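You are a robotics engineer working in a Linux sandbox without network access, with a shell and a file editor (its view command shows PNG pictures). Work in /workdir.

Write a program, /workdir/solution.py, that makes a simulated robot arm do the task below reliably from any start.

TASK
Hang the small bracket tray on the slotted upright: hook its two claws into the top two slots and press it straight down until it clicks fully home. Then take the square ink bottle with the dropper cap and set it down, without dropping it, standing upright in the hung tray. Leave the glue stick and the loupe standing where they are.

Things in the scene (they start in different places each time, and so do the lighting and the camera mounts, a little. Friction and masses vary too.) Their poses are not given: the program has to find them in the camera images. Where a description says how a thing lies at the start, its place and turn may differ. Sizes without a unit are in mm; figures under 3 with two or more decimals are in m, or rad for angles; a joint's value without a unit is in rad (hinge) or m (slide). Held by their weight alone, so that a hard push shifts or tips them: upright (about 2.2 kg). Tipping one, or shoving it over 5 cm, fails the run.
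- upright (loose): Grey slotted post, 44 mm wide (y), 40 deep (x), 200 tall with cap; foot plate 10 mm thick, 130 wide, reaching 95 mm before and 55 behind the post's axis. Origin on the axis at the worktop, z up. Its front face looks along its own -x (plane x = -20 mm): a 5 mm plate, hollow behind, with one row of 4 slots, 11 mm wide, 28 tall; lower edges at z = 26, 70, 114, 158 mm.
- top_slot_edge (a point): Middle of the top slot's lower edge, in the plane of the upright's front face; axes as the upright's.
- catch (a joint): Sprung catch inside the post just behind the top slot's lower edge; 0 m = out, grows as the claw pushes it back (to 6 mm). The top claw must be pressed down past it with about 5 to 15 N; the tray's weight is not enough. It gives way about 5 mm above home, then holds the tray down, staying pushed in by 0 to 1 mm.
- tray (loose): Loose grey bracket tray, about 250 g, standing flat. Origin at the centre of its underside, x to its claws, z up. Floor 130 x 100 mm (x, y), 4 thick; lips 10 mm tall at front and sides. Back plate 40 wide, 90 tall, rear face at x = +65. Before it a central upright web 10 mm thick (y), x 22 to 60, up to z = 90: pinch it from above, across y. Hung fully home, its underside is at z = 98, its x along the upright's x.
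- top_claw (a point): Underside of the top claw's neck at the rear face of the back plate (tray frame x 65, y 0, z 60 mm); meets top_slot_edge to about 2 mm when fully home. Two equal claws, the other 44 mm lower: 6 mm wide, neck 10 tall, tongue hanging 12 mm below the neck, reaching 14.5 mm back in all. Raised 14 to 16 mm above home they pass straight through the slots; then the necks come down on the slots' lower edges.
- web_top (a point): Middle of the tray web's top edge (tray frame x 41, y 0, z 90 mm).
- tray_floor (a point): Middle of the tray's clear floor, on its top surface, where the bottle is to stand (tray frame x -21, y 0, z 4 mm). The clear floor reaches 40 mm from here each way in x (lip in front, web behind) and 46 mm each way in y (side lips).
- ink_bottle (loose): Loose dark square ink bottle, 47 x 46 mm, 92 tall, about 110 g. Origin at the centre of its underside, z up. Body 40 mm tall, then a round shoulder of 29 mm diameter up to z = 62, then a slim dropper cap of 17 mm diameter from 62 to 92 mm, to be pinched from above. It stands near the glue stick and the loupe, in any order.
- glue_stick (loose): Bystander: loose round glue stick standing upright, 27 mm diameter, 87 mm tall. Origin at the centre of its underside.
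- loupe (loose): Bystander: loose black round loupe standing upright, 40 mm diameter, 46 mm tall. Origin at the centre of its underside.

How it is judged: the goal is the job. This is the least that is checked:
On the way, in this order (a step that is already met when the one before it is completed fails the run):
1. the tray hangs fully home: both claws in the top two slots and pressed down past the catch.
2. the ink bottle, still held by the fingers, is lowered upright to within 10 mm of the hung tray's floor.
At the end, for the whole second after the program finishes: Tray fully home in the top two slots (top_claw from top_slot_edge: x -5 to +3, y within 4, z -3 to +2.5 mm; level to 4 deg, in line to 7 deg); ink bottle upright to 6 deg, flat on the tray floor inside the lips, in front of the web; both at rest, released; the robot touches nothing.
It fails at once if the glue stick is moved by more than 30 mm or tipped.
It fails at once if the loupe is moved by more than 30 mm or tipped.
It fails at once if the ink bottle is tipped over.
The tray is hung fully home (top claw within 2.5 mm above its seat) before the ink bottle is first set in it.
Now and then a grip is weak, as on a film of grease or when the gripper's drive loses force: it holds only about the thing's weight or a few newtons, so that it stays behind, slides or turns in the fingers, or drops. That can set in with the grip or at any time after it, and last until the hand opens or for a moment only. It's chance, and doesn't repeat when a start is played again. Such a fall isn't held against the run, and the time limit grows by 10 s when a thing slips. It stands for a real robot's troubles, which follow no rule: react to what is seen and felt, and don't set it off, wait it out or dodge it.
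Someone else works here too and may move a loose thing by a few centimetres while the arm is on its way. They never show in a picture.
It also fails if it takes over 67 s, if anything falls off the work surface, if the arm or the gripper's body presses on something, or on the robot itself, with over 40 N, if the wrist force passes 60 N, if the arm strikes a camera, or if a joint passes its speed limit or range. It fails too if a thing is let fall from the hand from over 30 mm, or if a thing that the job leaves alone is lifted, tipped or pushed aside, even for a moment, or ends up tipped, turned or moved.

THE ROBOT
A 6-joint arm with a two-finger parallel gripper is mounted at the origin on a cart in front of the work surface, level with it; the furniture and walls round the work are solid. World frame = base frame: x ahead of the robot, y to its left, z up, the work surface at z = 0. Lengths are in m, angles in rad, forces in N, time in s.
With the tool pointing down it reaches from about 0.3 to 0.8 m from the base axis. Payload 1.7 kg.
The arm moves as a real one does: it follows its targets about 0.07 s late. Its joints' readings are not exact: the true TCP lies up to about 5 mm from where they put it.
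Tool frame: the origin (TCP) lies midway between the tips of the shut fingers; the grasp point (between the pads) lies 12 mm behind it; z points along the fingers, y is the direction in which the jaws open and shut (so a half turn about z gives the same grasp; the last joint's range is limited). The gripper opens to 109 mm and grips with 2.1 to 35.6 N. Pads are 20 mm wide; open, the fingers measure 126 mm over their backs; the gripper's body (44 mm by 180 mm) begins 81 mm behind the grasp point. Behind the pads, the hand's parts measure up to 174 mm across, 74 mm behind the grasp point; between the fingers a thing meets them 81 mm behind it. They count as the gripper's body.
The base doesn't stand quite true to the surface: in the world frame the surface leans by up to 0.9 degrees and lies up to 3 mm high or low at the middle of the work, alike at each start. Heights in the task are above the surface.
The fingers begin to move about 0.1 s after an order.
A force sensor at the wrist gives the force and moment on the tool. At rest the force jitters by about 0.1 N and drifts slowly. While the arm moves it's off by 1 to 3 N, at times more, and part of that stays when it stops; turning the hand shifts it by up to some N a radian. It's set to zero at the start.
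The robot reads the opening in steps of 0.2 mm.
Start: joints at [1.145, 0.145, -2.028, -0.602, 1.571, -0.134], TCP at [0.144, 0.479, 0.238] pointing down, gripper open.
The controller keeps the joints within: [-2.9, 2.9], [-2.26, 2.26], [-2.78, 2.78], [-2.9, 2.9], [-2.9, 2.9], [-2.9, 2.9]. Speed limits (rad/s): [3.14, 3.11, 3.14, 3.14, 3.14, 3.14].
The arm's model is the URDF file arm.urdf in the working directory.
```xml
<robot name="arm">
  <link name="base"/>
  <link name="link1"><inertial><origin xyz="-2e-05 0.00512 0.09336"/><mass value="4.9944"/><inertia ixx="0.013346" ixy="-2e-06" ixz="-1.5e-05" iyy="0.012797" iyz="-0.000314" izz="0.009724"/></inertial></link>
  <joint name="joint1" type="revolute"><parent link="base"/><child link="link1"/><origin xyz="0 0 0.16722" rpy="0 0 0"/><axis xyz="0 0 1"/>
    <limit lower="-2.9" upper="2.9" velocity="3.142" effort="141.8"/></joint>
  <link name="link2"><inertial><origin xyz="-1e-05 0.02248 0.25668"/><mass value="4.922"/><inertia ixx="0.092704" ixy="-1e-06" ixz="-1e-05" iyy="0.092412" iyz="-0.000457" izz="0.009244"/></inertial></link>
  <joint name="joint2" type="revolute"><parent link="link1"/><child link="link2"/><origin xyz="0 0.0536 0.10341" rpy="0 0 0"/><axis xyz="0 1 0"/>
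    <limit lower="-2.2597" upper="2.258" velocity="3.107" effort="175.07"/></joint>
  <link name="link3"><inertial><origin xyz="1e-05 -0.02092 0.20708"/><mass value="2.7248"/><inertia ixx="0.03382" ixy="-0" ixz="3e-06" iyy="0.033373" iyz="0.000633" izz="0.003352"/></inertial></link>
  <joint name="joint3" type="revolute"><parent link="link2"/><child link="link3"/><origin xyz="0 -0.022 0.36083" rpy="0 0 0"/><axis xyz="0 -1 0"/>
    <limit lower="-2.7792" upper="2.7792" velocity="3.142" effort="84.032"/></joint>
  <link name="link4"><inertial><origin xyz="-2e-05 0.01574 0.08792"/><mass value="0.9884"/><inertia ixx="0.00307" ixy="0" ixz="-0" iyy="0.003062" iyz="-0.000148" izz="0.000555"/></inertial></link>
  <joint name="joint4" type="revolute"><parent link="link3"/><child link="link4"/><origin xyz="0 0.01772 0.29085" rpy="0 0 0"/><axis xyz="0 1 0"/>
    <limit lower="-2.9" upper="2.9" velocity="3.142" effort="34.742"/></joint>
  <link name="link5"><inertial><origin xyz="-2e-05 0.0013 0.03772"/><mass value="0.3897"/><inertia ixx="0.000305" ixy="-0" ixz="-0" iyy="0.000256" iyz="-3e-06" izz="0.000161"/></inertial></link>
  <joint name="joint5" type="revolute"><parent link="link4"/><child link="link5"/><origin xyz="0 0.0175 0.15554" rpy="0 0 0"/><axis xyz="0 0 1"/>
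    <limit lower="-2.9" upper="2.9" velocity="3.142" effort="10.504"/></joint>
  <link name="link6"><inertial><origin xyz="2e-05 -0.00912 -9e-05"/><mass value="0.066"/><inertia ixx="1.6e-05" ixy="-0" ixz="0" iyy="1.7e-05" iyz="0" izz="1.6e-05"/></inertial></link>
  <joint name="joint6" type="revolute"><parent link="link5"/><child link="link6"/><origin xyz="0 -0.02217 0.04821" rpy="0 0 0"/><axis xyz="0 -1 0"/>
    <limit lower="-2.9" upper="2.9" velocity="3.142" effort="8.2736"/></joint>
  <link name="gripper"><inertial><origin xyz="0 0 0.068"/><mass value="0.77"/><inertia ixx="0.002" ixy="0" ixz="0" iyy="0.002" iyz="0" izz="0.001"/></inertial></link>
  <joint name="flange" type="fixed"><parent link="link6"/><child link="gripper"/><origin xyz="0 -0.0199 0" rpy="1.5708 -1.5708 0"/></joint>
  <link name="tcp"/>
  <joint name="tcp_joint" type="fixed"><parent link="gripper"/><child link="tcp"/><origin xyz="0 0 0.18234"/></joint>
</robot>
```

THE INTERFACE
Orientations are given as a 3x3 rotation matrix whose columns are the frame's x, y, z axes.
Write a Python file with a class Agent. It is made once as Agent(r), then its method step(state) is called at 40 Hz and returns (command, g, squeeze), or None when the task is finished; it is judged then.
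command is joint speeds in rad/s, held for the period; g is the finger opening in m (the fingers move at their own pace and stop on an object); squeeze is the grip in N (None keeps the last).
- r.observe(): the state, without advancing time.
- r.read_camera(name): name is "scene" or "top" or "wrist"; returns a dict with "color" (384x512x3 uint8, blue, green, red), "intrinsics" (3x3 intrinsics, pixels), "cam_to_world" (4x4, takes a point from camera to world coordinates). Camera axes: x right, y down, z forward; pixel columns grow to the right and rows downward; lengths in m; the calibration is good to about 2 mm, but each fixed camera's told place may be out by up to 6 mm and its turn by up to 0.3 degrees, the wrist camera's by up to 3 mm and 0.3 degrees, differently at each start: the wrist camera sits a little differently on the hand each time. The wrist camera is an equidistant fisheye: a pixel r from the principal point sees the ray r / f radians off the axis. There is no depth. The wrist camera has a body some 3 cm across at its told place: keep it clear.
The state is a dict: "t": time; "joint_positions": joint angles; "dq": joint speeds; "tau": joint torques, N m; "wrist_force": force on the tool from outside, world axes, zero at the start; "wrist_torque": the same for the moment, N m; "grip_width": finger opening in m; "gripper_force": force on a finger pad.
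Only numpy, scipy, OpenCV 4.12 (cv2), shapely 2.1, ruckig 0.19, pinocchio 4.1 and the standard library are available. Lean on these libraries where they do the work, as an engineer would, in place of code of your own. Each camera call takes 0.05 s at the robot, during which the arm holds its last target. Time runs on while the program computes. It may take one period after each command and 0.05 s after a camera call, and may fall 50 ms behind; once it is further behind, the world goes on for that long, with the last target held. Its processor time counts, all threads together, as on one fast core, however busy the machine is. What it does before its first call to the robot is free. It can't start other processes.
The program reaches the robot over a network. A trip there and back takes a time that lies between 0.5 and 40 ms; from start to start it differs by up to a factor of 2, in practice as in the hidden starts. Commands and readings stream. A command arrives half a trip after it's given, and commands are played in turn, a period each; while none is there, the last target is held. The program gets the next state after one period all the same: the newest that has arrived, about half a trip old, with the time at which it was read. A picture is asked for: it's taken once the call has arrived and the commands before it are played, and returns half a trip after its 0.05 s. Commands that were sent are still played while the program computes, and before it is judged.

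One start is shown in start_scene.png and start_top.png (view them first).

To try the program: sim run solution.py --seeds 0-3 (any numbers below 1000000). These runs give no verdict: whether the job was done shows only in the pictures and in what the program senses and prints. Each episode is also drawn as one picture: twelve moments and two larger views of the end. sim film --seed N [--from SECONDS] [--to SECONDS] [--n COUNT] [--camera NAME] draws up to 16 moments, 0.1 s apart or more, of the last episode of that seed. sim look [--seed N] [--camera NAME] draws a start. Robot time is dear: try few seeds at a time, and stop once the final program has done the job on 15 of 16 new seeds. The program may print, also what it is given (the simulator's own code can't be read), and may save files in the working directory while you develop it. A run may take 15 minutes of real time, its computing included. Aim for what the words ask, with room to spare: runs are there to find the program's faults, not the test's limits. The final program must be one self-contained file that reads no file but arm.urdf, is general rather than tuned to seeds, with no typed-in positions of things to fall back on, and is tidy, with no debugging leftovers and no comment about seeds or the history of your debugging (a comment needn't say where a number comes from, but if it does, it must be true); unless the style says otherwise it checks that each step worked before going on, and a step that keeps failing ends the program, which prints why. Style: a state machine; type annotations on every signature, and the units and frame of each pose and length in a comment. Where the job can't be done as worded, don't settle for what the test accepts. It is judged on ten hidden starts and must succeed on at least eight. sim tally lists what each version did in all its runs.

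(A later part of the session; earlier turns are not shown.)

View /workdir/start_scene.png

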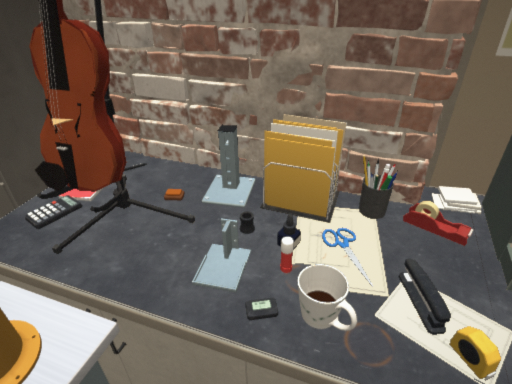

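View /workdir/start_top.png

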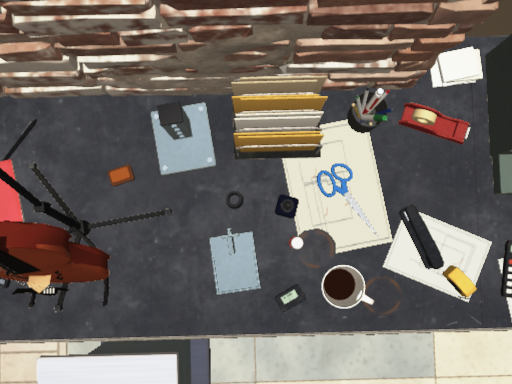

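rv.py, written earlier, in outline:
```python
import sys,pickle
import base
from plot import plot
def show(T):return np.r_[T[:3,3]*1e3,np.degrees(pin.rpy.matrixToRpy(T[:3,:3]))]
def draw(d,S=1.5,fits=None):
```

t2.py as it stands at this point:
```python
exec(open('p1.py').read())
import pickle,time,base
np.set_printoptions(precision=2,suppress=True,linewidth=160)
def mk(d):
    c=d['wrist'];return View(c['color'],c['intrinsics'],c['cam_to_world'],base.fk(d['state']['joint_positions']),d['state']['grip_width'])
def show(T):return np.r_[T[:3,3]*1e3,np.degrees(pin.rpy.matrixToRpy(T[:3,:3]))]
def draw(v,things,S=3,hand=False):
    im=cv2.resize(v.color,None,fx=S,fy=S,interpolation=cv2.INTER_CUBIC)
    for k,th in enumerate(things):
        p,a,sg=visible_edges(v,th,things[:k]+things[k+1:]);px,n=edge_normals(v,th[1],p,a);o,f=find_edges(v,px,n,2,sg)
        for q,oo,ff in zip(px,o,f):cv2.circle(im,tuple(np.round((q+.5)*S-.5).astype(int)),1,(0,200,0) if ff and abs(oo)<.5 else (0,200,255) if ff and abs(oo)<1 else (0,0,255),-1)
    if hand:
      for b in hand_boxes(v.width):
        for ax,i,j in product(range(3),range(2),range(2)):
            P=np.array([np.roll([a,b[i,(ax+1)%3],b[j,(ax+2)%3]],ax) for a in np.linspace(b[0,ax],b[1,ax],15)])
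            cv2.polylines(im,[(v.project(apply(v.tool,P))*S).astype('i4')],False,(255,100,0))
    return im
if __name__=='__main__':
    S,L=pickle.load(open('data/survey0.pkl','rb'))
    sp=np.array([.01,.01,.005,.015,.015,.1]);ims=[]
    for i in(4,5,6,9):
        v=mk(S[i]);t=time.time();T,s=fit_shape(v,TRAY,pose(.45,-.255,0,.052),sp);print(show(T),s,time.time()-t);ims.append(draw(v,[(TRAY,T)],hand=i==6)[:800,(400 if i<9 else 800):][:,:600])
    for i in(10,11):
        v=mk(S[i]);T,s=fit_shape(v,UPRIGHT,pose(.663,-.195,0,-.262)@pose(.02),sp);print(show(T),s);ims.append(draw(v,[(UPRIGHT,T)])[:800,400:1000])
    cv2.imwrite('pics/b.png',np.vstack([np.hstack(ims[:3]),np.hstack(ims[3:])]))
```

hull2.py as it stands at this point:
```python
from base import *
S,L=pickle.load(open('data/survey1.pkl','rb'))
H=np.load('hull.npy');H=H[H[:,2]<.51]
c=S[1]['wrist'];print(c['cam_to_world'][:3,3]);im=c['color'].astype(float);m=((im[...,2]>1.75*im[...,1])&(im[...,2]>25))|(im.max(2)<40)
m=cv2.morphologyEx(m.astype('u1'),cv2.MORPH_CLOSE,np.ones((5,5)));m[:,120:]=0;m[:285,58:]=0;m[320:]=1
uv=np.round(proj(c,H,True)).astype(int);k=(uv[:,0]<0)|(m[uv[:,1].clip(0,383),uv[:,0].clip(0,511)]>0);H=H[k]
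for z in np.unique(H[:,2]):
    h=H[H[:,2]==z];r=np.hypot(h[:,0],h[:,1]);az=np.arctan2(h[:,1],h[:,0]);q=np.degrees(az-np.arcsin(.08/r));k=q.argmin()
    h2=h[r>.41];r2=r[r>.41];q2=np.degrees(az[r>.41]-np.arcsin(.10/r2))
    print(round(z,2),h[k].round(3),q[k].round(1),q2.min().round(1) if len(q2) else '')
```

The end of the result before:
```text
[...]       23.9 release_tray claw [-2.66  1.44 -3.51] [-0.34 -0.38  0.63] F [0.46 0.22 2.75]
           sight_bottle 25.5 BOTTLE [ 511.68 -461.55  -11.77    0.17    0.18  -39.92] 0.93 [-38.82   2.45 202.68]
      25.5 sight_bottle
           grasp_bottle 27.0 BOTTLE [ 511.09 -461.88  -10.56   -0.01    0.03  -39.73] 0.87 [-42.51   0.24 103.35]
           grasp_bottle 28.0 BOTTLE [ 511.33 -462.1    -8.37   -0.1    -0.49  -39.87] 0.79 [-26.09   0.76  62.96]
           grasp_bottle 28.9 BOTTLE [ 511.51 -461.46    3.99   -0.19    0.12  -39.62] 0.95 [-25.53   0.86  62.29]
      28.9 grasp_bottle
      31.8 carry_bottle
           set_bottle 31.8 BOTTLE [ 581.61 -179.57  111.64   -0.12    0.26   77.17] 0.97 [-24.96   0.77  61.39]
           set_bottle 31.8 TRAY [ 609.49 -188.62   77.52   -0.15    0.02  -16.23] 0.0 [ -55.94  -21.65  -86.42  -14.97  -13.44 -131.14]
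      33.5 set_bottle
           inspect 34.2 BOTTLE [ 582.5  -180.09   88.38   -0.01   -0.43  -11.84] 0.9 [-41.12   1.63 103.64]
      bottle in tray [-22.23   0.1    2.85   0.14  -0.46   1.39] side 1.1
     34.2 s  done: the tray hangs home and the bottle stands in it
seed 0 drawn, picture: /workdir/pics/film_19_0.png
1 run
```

```bash
cd /workdir; python3 rv.py 73823 9.5 24;
```

View /workdir/pics/a.png

View /workdir/pics/b.png

View /workdir/pics/film_19_0.png

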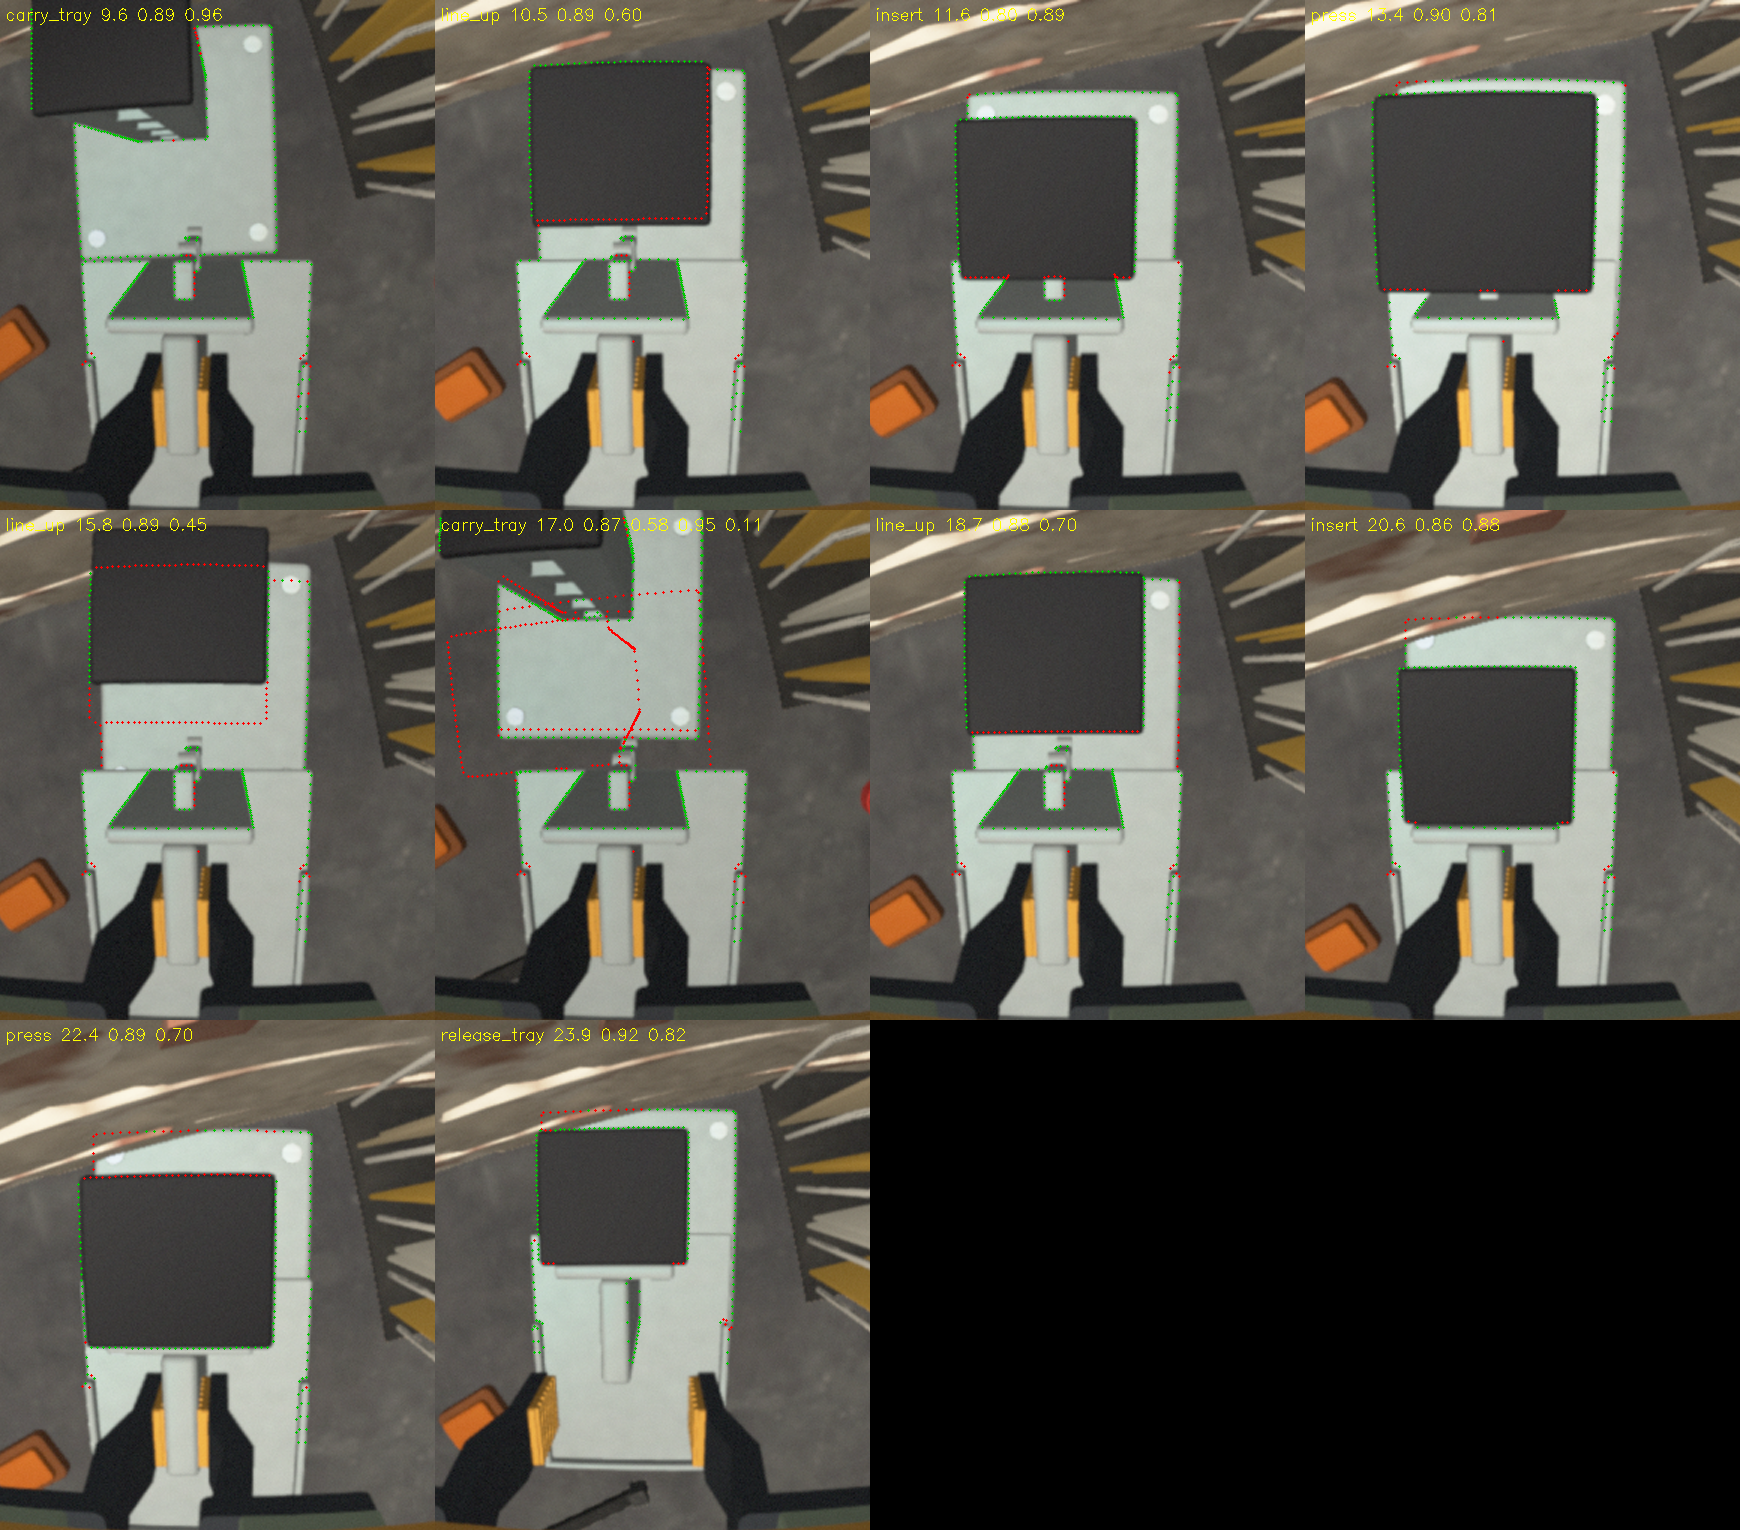

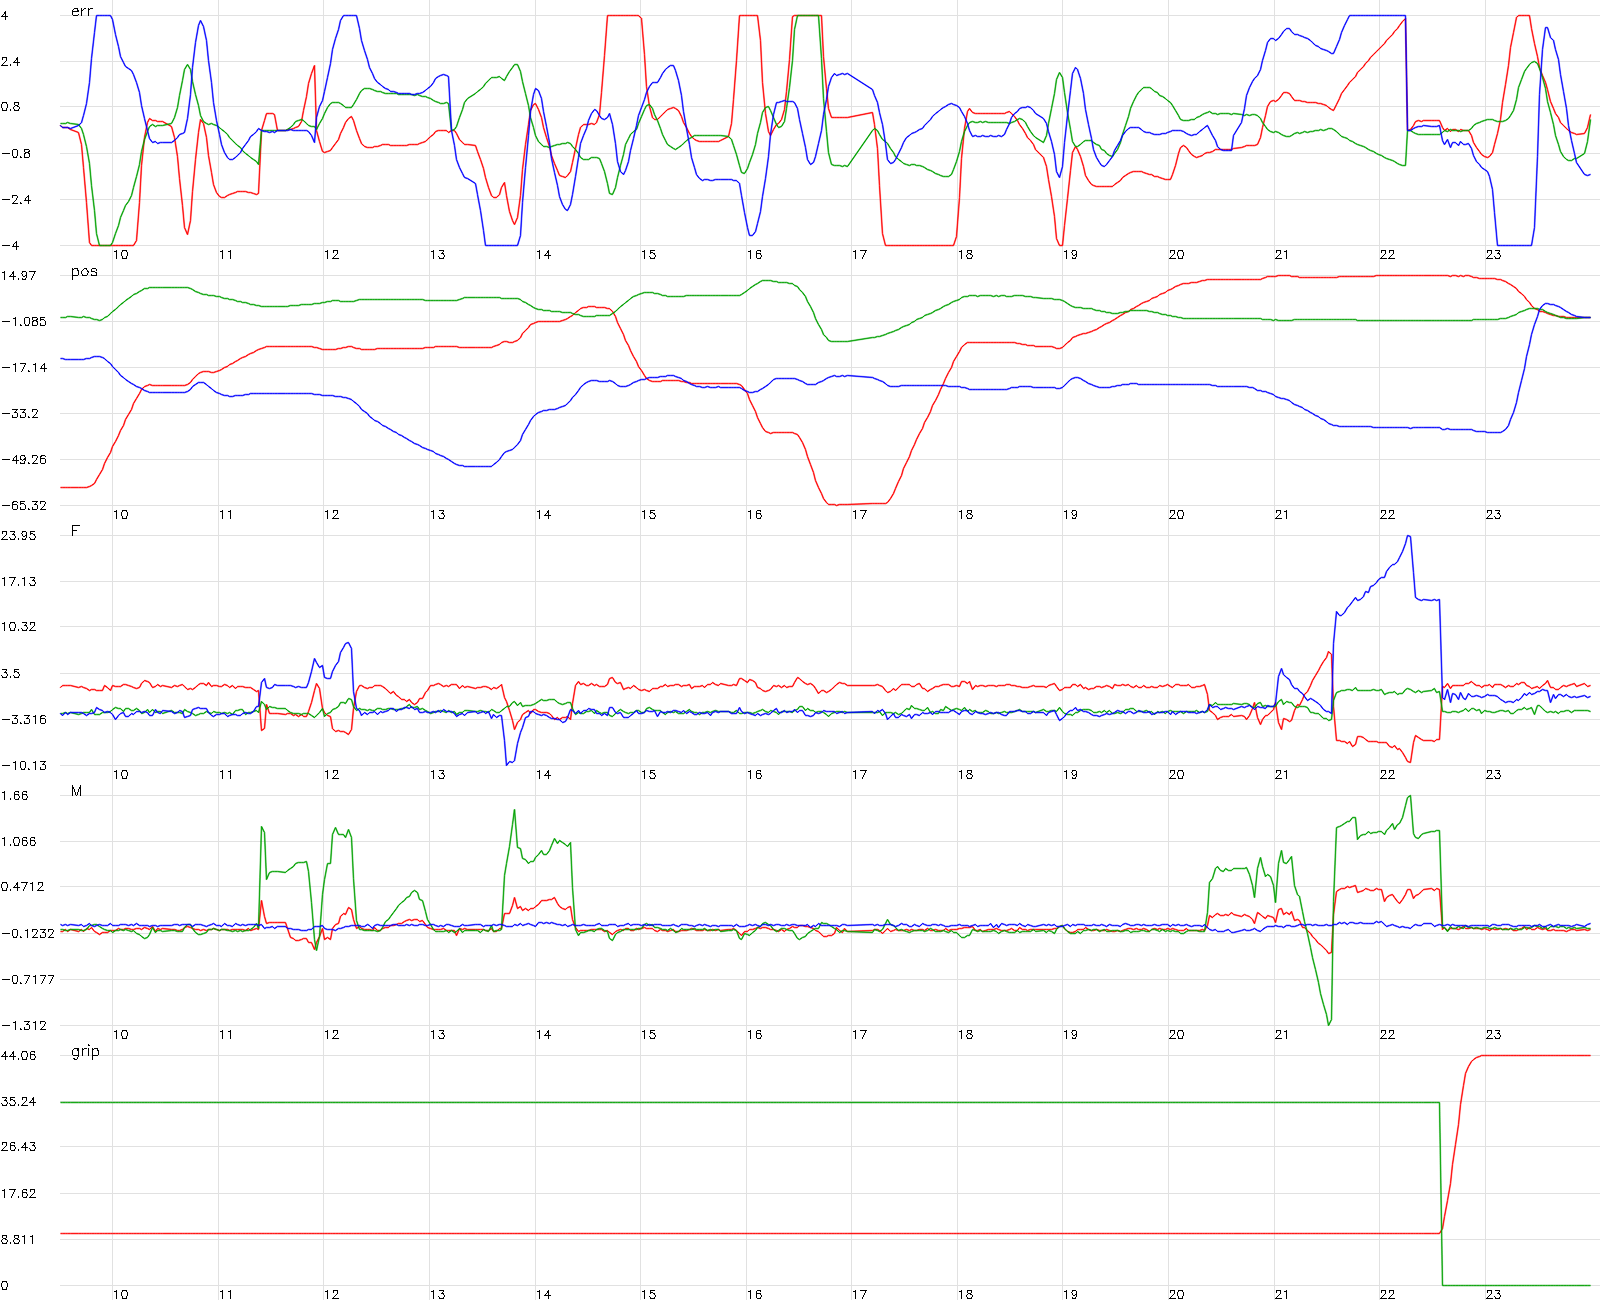

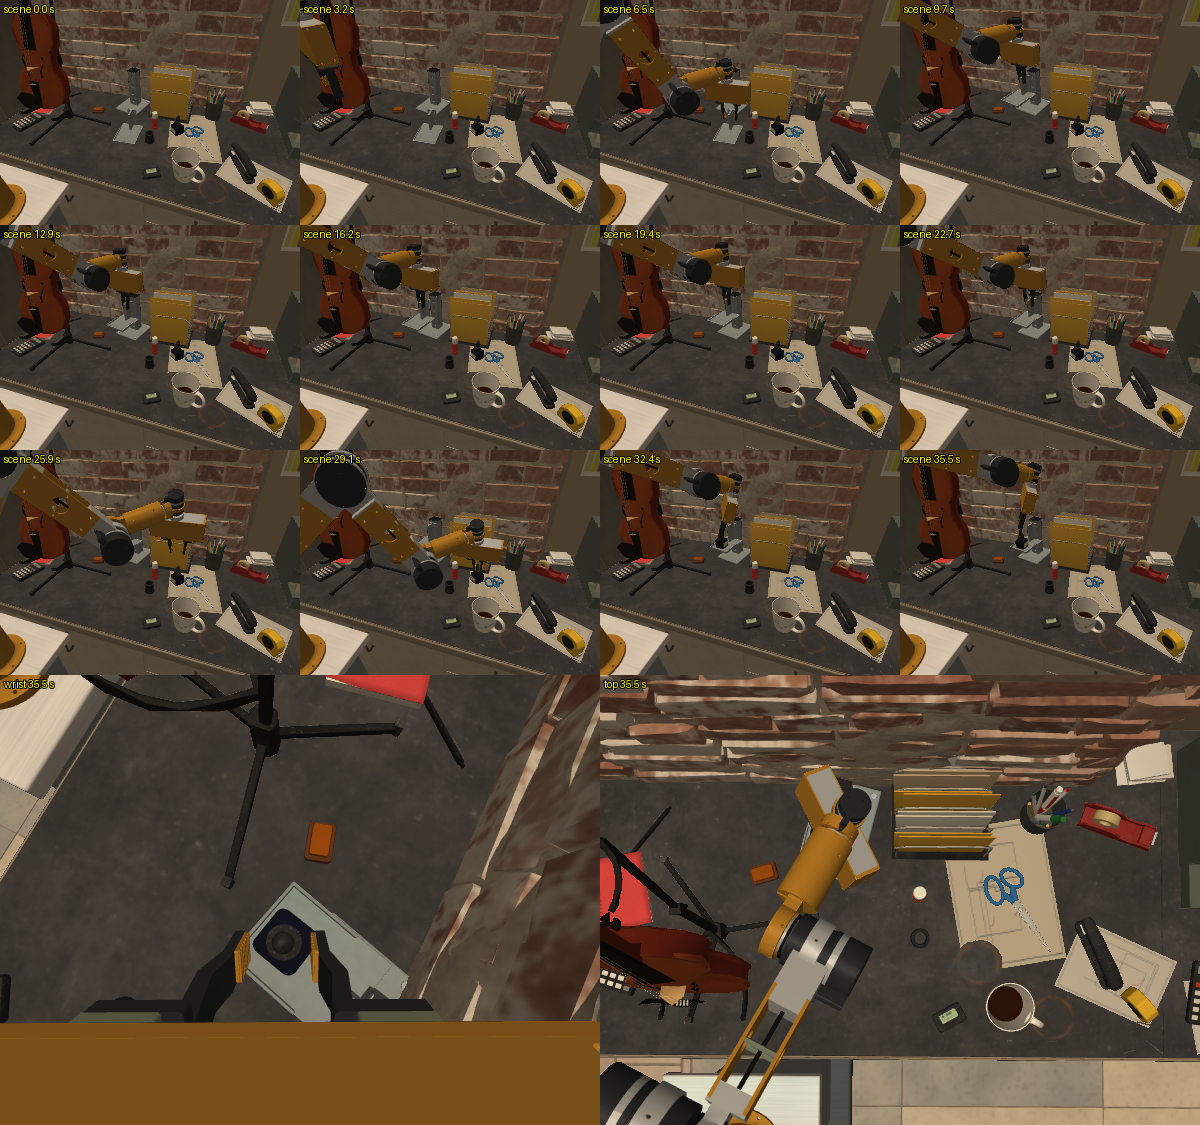

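```bash
cd /workdir; cat > cal2.py <<'E'
from rv import *
import rv
def mk(d):
    c=d['wrist'];return View(c['color'],c['intrinsics'],c['cam_to_world'],base.fk(d['state']['joint_positions']),d['state']['grip_width'])
def tray(p):
    lz,lt,lx,cx,hw,bw=p
    return box_shape([(-65,65,-hw,hw,0,4,1,4),(-65,-65+lt,-hw,hw,4,lz,1,6),(-65,lx,-hw,-hw+lt,4,lz,1,6),(-65,lx,hw-lt,hw,4,lz,1,6),(60,65,-bw,bw,4,90,1,3),(22,60,-5,5,4,90,1,6),(65,cx,-3,3,60,70,1,1.5),(65,cx,-3,3,16,26,1,3)])
def upr(p):
    x0,x1,hy,ins=p
    return box_shape([(-95+ins,55-ins,-65+ins,65-ins,0,10,1,5),(-20,20,-22,22,10,196,0,6),(x0,x1,-hy,hy,196,200,BLACK,1.5)])
S=pickle.load(open('data/survey0.pkl','rb'))[0]+pickle.load(open('data/survey1.pkl','rb'))[0]
R=pickle.load(open('data/r73823.pkl','rb'))
U0=pose(.6734,-.2024,-.0095,np.radians(-13.9));T0=pose(.4385,-.260,-.0055,np.radians(4.3));H=DOWN@pose(-.0392,-.0006,-.0629,0,.007)
VT=[(mk(d),T0,[]) for d in S if d['tag'] in('trayfar','traymid','traypre','at','up1','up2')]
VU=[(mk(d),U0,[(TRAY,mk(d).tool@H)] if d['tag'][0]!='u' else []) for d in S if d['tag'] in('up1','up2','up3','far','near','nearer')]
for d in R['views']:
    if d['tag'] in('carry_tray 9.6','line_up 10.5','insert 11.6'):VU.append((View(**d['v']),U0,[(TRAY,d['fits'][0][1])]))
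def cal(V,f,p,sig):
  p=np.array(p,float);Ts=[v[1] for v in V]
  for reach in(4,3,3,2,2):
    sh=f(p);B=sh.boxes;dB=[(f(p+.01*e).boxes-B)/.01 for e in np.eye(len(p))];A=[]
    for (v,_,o),T in zip(V,Ts):
        pts,ac,sg=visible_edges(v,(sh,T),o);px,n=edge_normals(v,T,pts,ac);off,ok=find_edges(v,px,n,reach,sg)
        D=np.zeros((len(p),len(pts),3))
        for i,q in enumerate(pts):
            b=[k for k in range(len(B)) if (np.abs(B[k]-q)<1e-7).any(0).sum()>=2 and (q>B[k,0]-1e-7).all() and (q<B[k,1]+1e-7).all()][0]
            m=np.abs(B[b]-q)<1e-7
            for k in range(len(p)):D[k,i]=(dB[k][b]*m).sum(0)
        A.append((pts[ok],px[ok],n[ok],off[ok],D[:,ok]))
    def res(x):
        dp=x[:len(p)];X=x[len(p):].reshape(-1,6)*[1e-3,1e-3,1e-3,.01,.01,.01];r=[dp/sig];TT=[nudged(T,s) for T,s in zip(Ts,X)]
        for (v,_,_),T,(pts,px,n,off,D) in zip(V,TT,A):r.append(((v.project(apply(T,pts+np.tensordot(dp,D,1)))-px)*n).sum(1)-off)
        Q=np.array([show(T) for T in TT]);r.append(((Q-Q.mean(0))/[1.5,1.5,1.5,.4,.4,.4]).ravel())
        return np.concatenate(r)
    o=least_squares(res,np.zeros(len(p)+6*len(V)),loss='soft_l1',f_scale=.5,max_nfev=15);x=o.x;p+=x[:len(p)]
    Ts=[nudged(T,s) for T,s in zip(Ts,x[len(p):].reshape(-1,6)*[1e-3,1e-3,1e-3,.01,.01,.01])];print(p,np.sqrt((o.fun**2).mean()))
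  for T in Ts:print(show(T))
cal(VT,tray,[10,3,22,77,50,20],2);cal(VU,upr,[-20.5,22,23.5,0],2)
grid([draw(d) for d in R['views'][-7:]])
E
python3 cal2.py
```

View /workdir/pics/a.png

```text
[11.06  2.82 19.87 76.67 49.94 19.88] 0.49207982696595454
[11.04  3.02 19.71 76.67 49.96 19.88] 0.3990987415327615
[11.08  3.   19.83 76.65 49.9  19.86] 0.4137346189145027
[11.05  3.02 19.81 76.65 49.92 19.87] 0.39639838904072894
[11.07  3.02 19.82 76.65 49.91 19.86] 0.40237314126500456
[ 439.36 -259.15   -7.12    0.23    0.79    4.28]
[ 438.91 -259.52   -6.26    0.08    0.54    4.3 ]
[ 438.45 -260.29   -5.44    0.17    0.42    4.36]
[ 439.15 -260.37   -7.72    0.45    0.3     4.23]
[ 438.48 -260.72   -7.74    0.31    0.19    4.31]
[ 438.47 -260.11   -5.52    0.24    0.46    4.34]
[ 438.53 -260.11   -4.82    0.2     0.4     4.26]
[-21.13  21.21  23.27   0.96] 0.27577720945637285
[-20.91  21.39  23.2    0.99] 0.24964872323061343
[-20.91  21.39  23.19   0.99] 0.24923453399501266
[-20.91  21.41  23.2    0.99] 0.23900263486951415
[-20.92  21.39  23.2    1.  ] 0.23888197911581882
[ 673.24 -202.16   -7.2     0.21    0.52  -13.99]
[ 673.18 -202.5    -7.17    0.07    0.63  -13.99]
[ 673.25 -202.72   -6.88    0.06    0.32  -13.91]
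[ 672.94 -202.56   -7.08   -0.01    0.58  -14.06]
[ 673.15 -202.78   -6.89    0.05    0.34  -13.91]
[ 673.15 -202.83   -7.05    0.05    0.31  -13.82]
[ 673.17 -202.58   -7.17   -0.01    0.46  -14.08]
[ 673.1  -202.84   -6.88    0.06    0.34  -13.86]
[ 673.66 -203.09   -7.21    0.03    0.31  -13.77]
```

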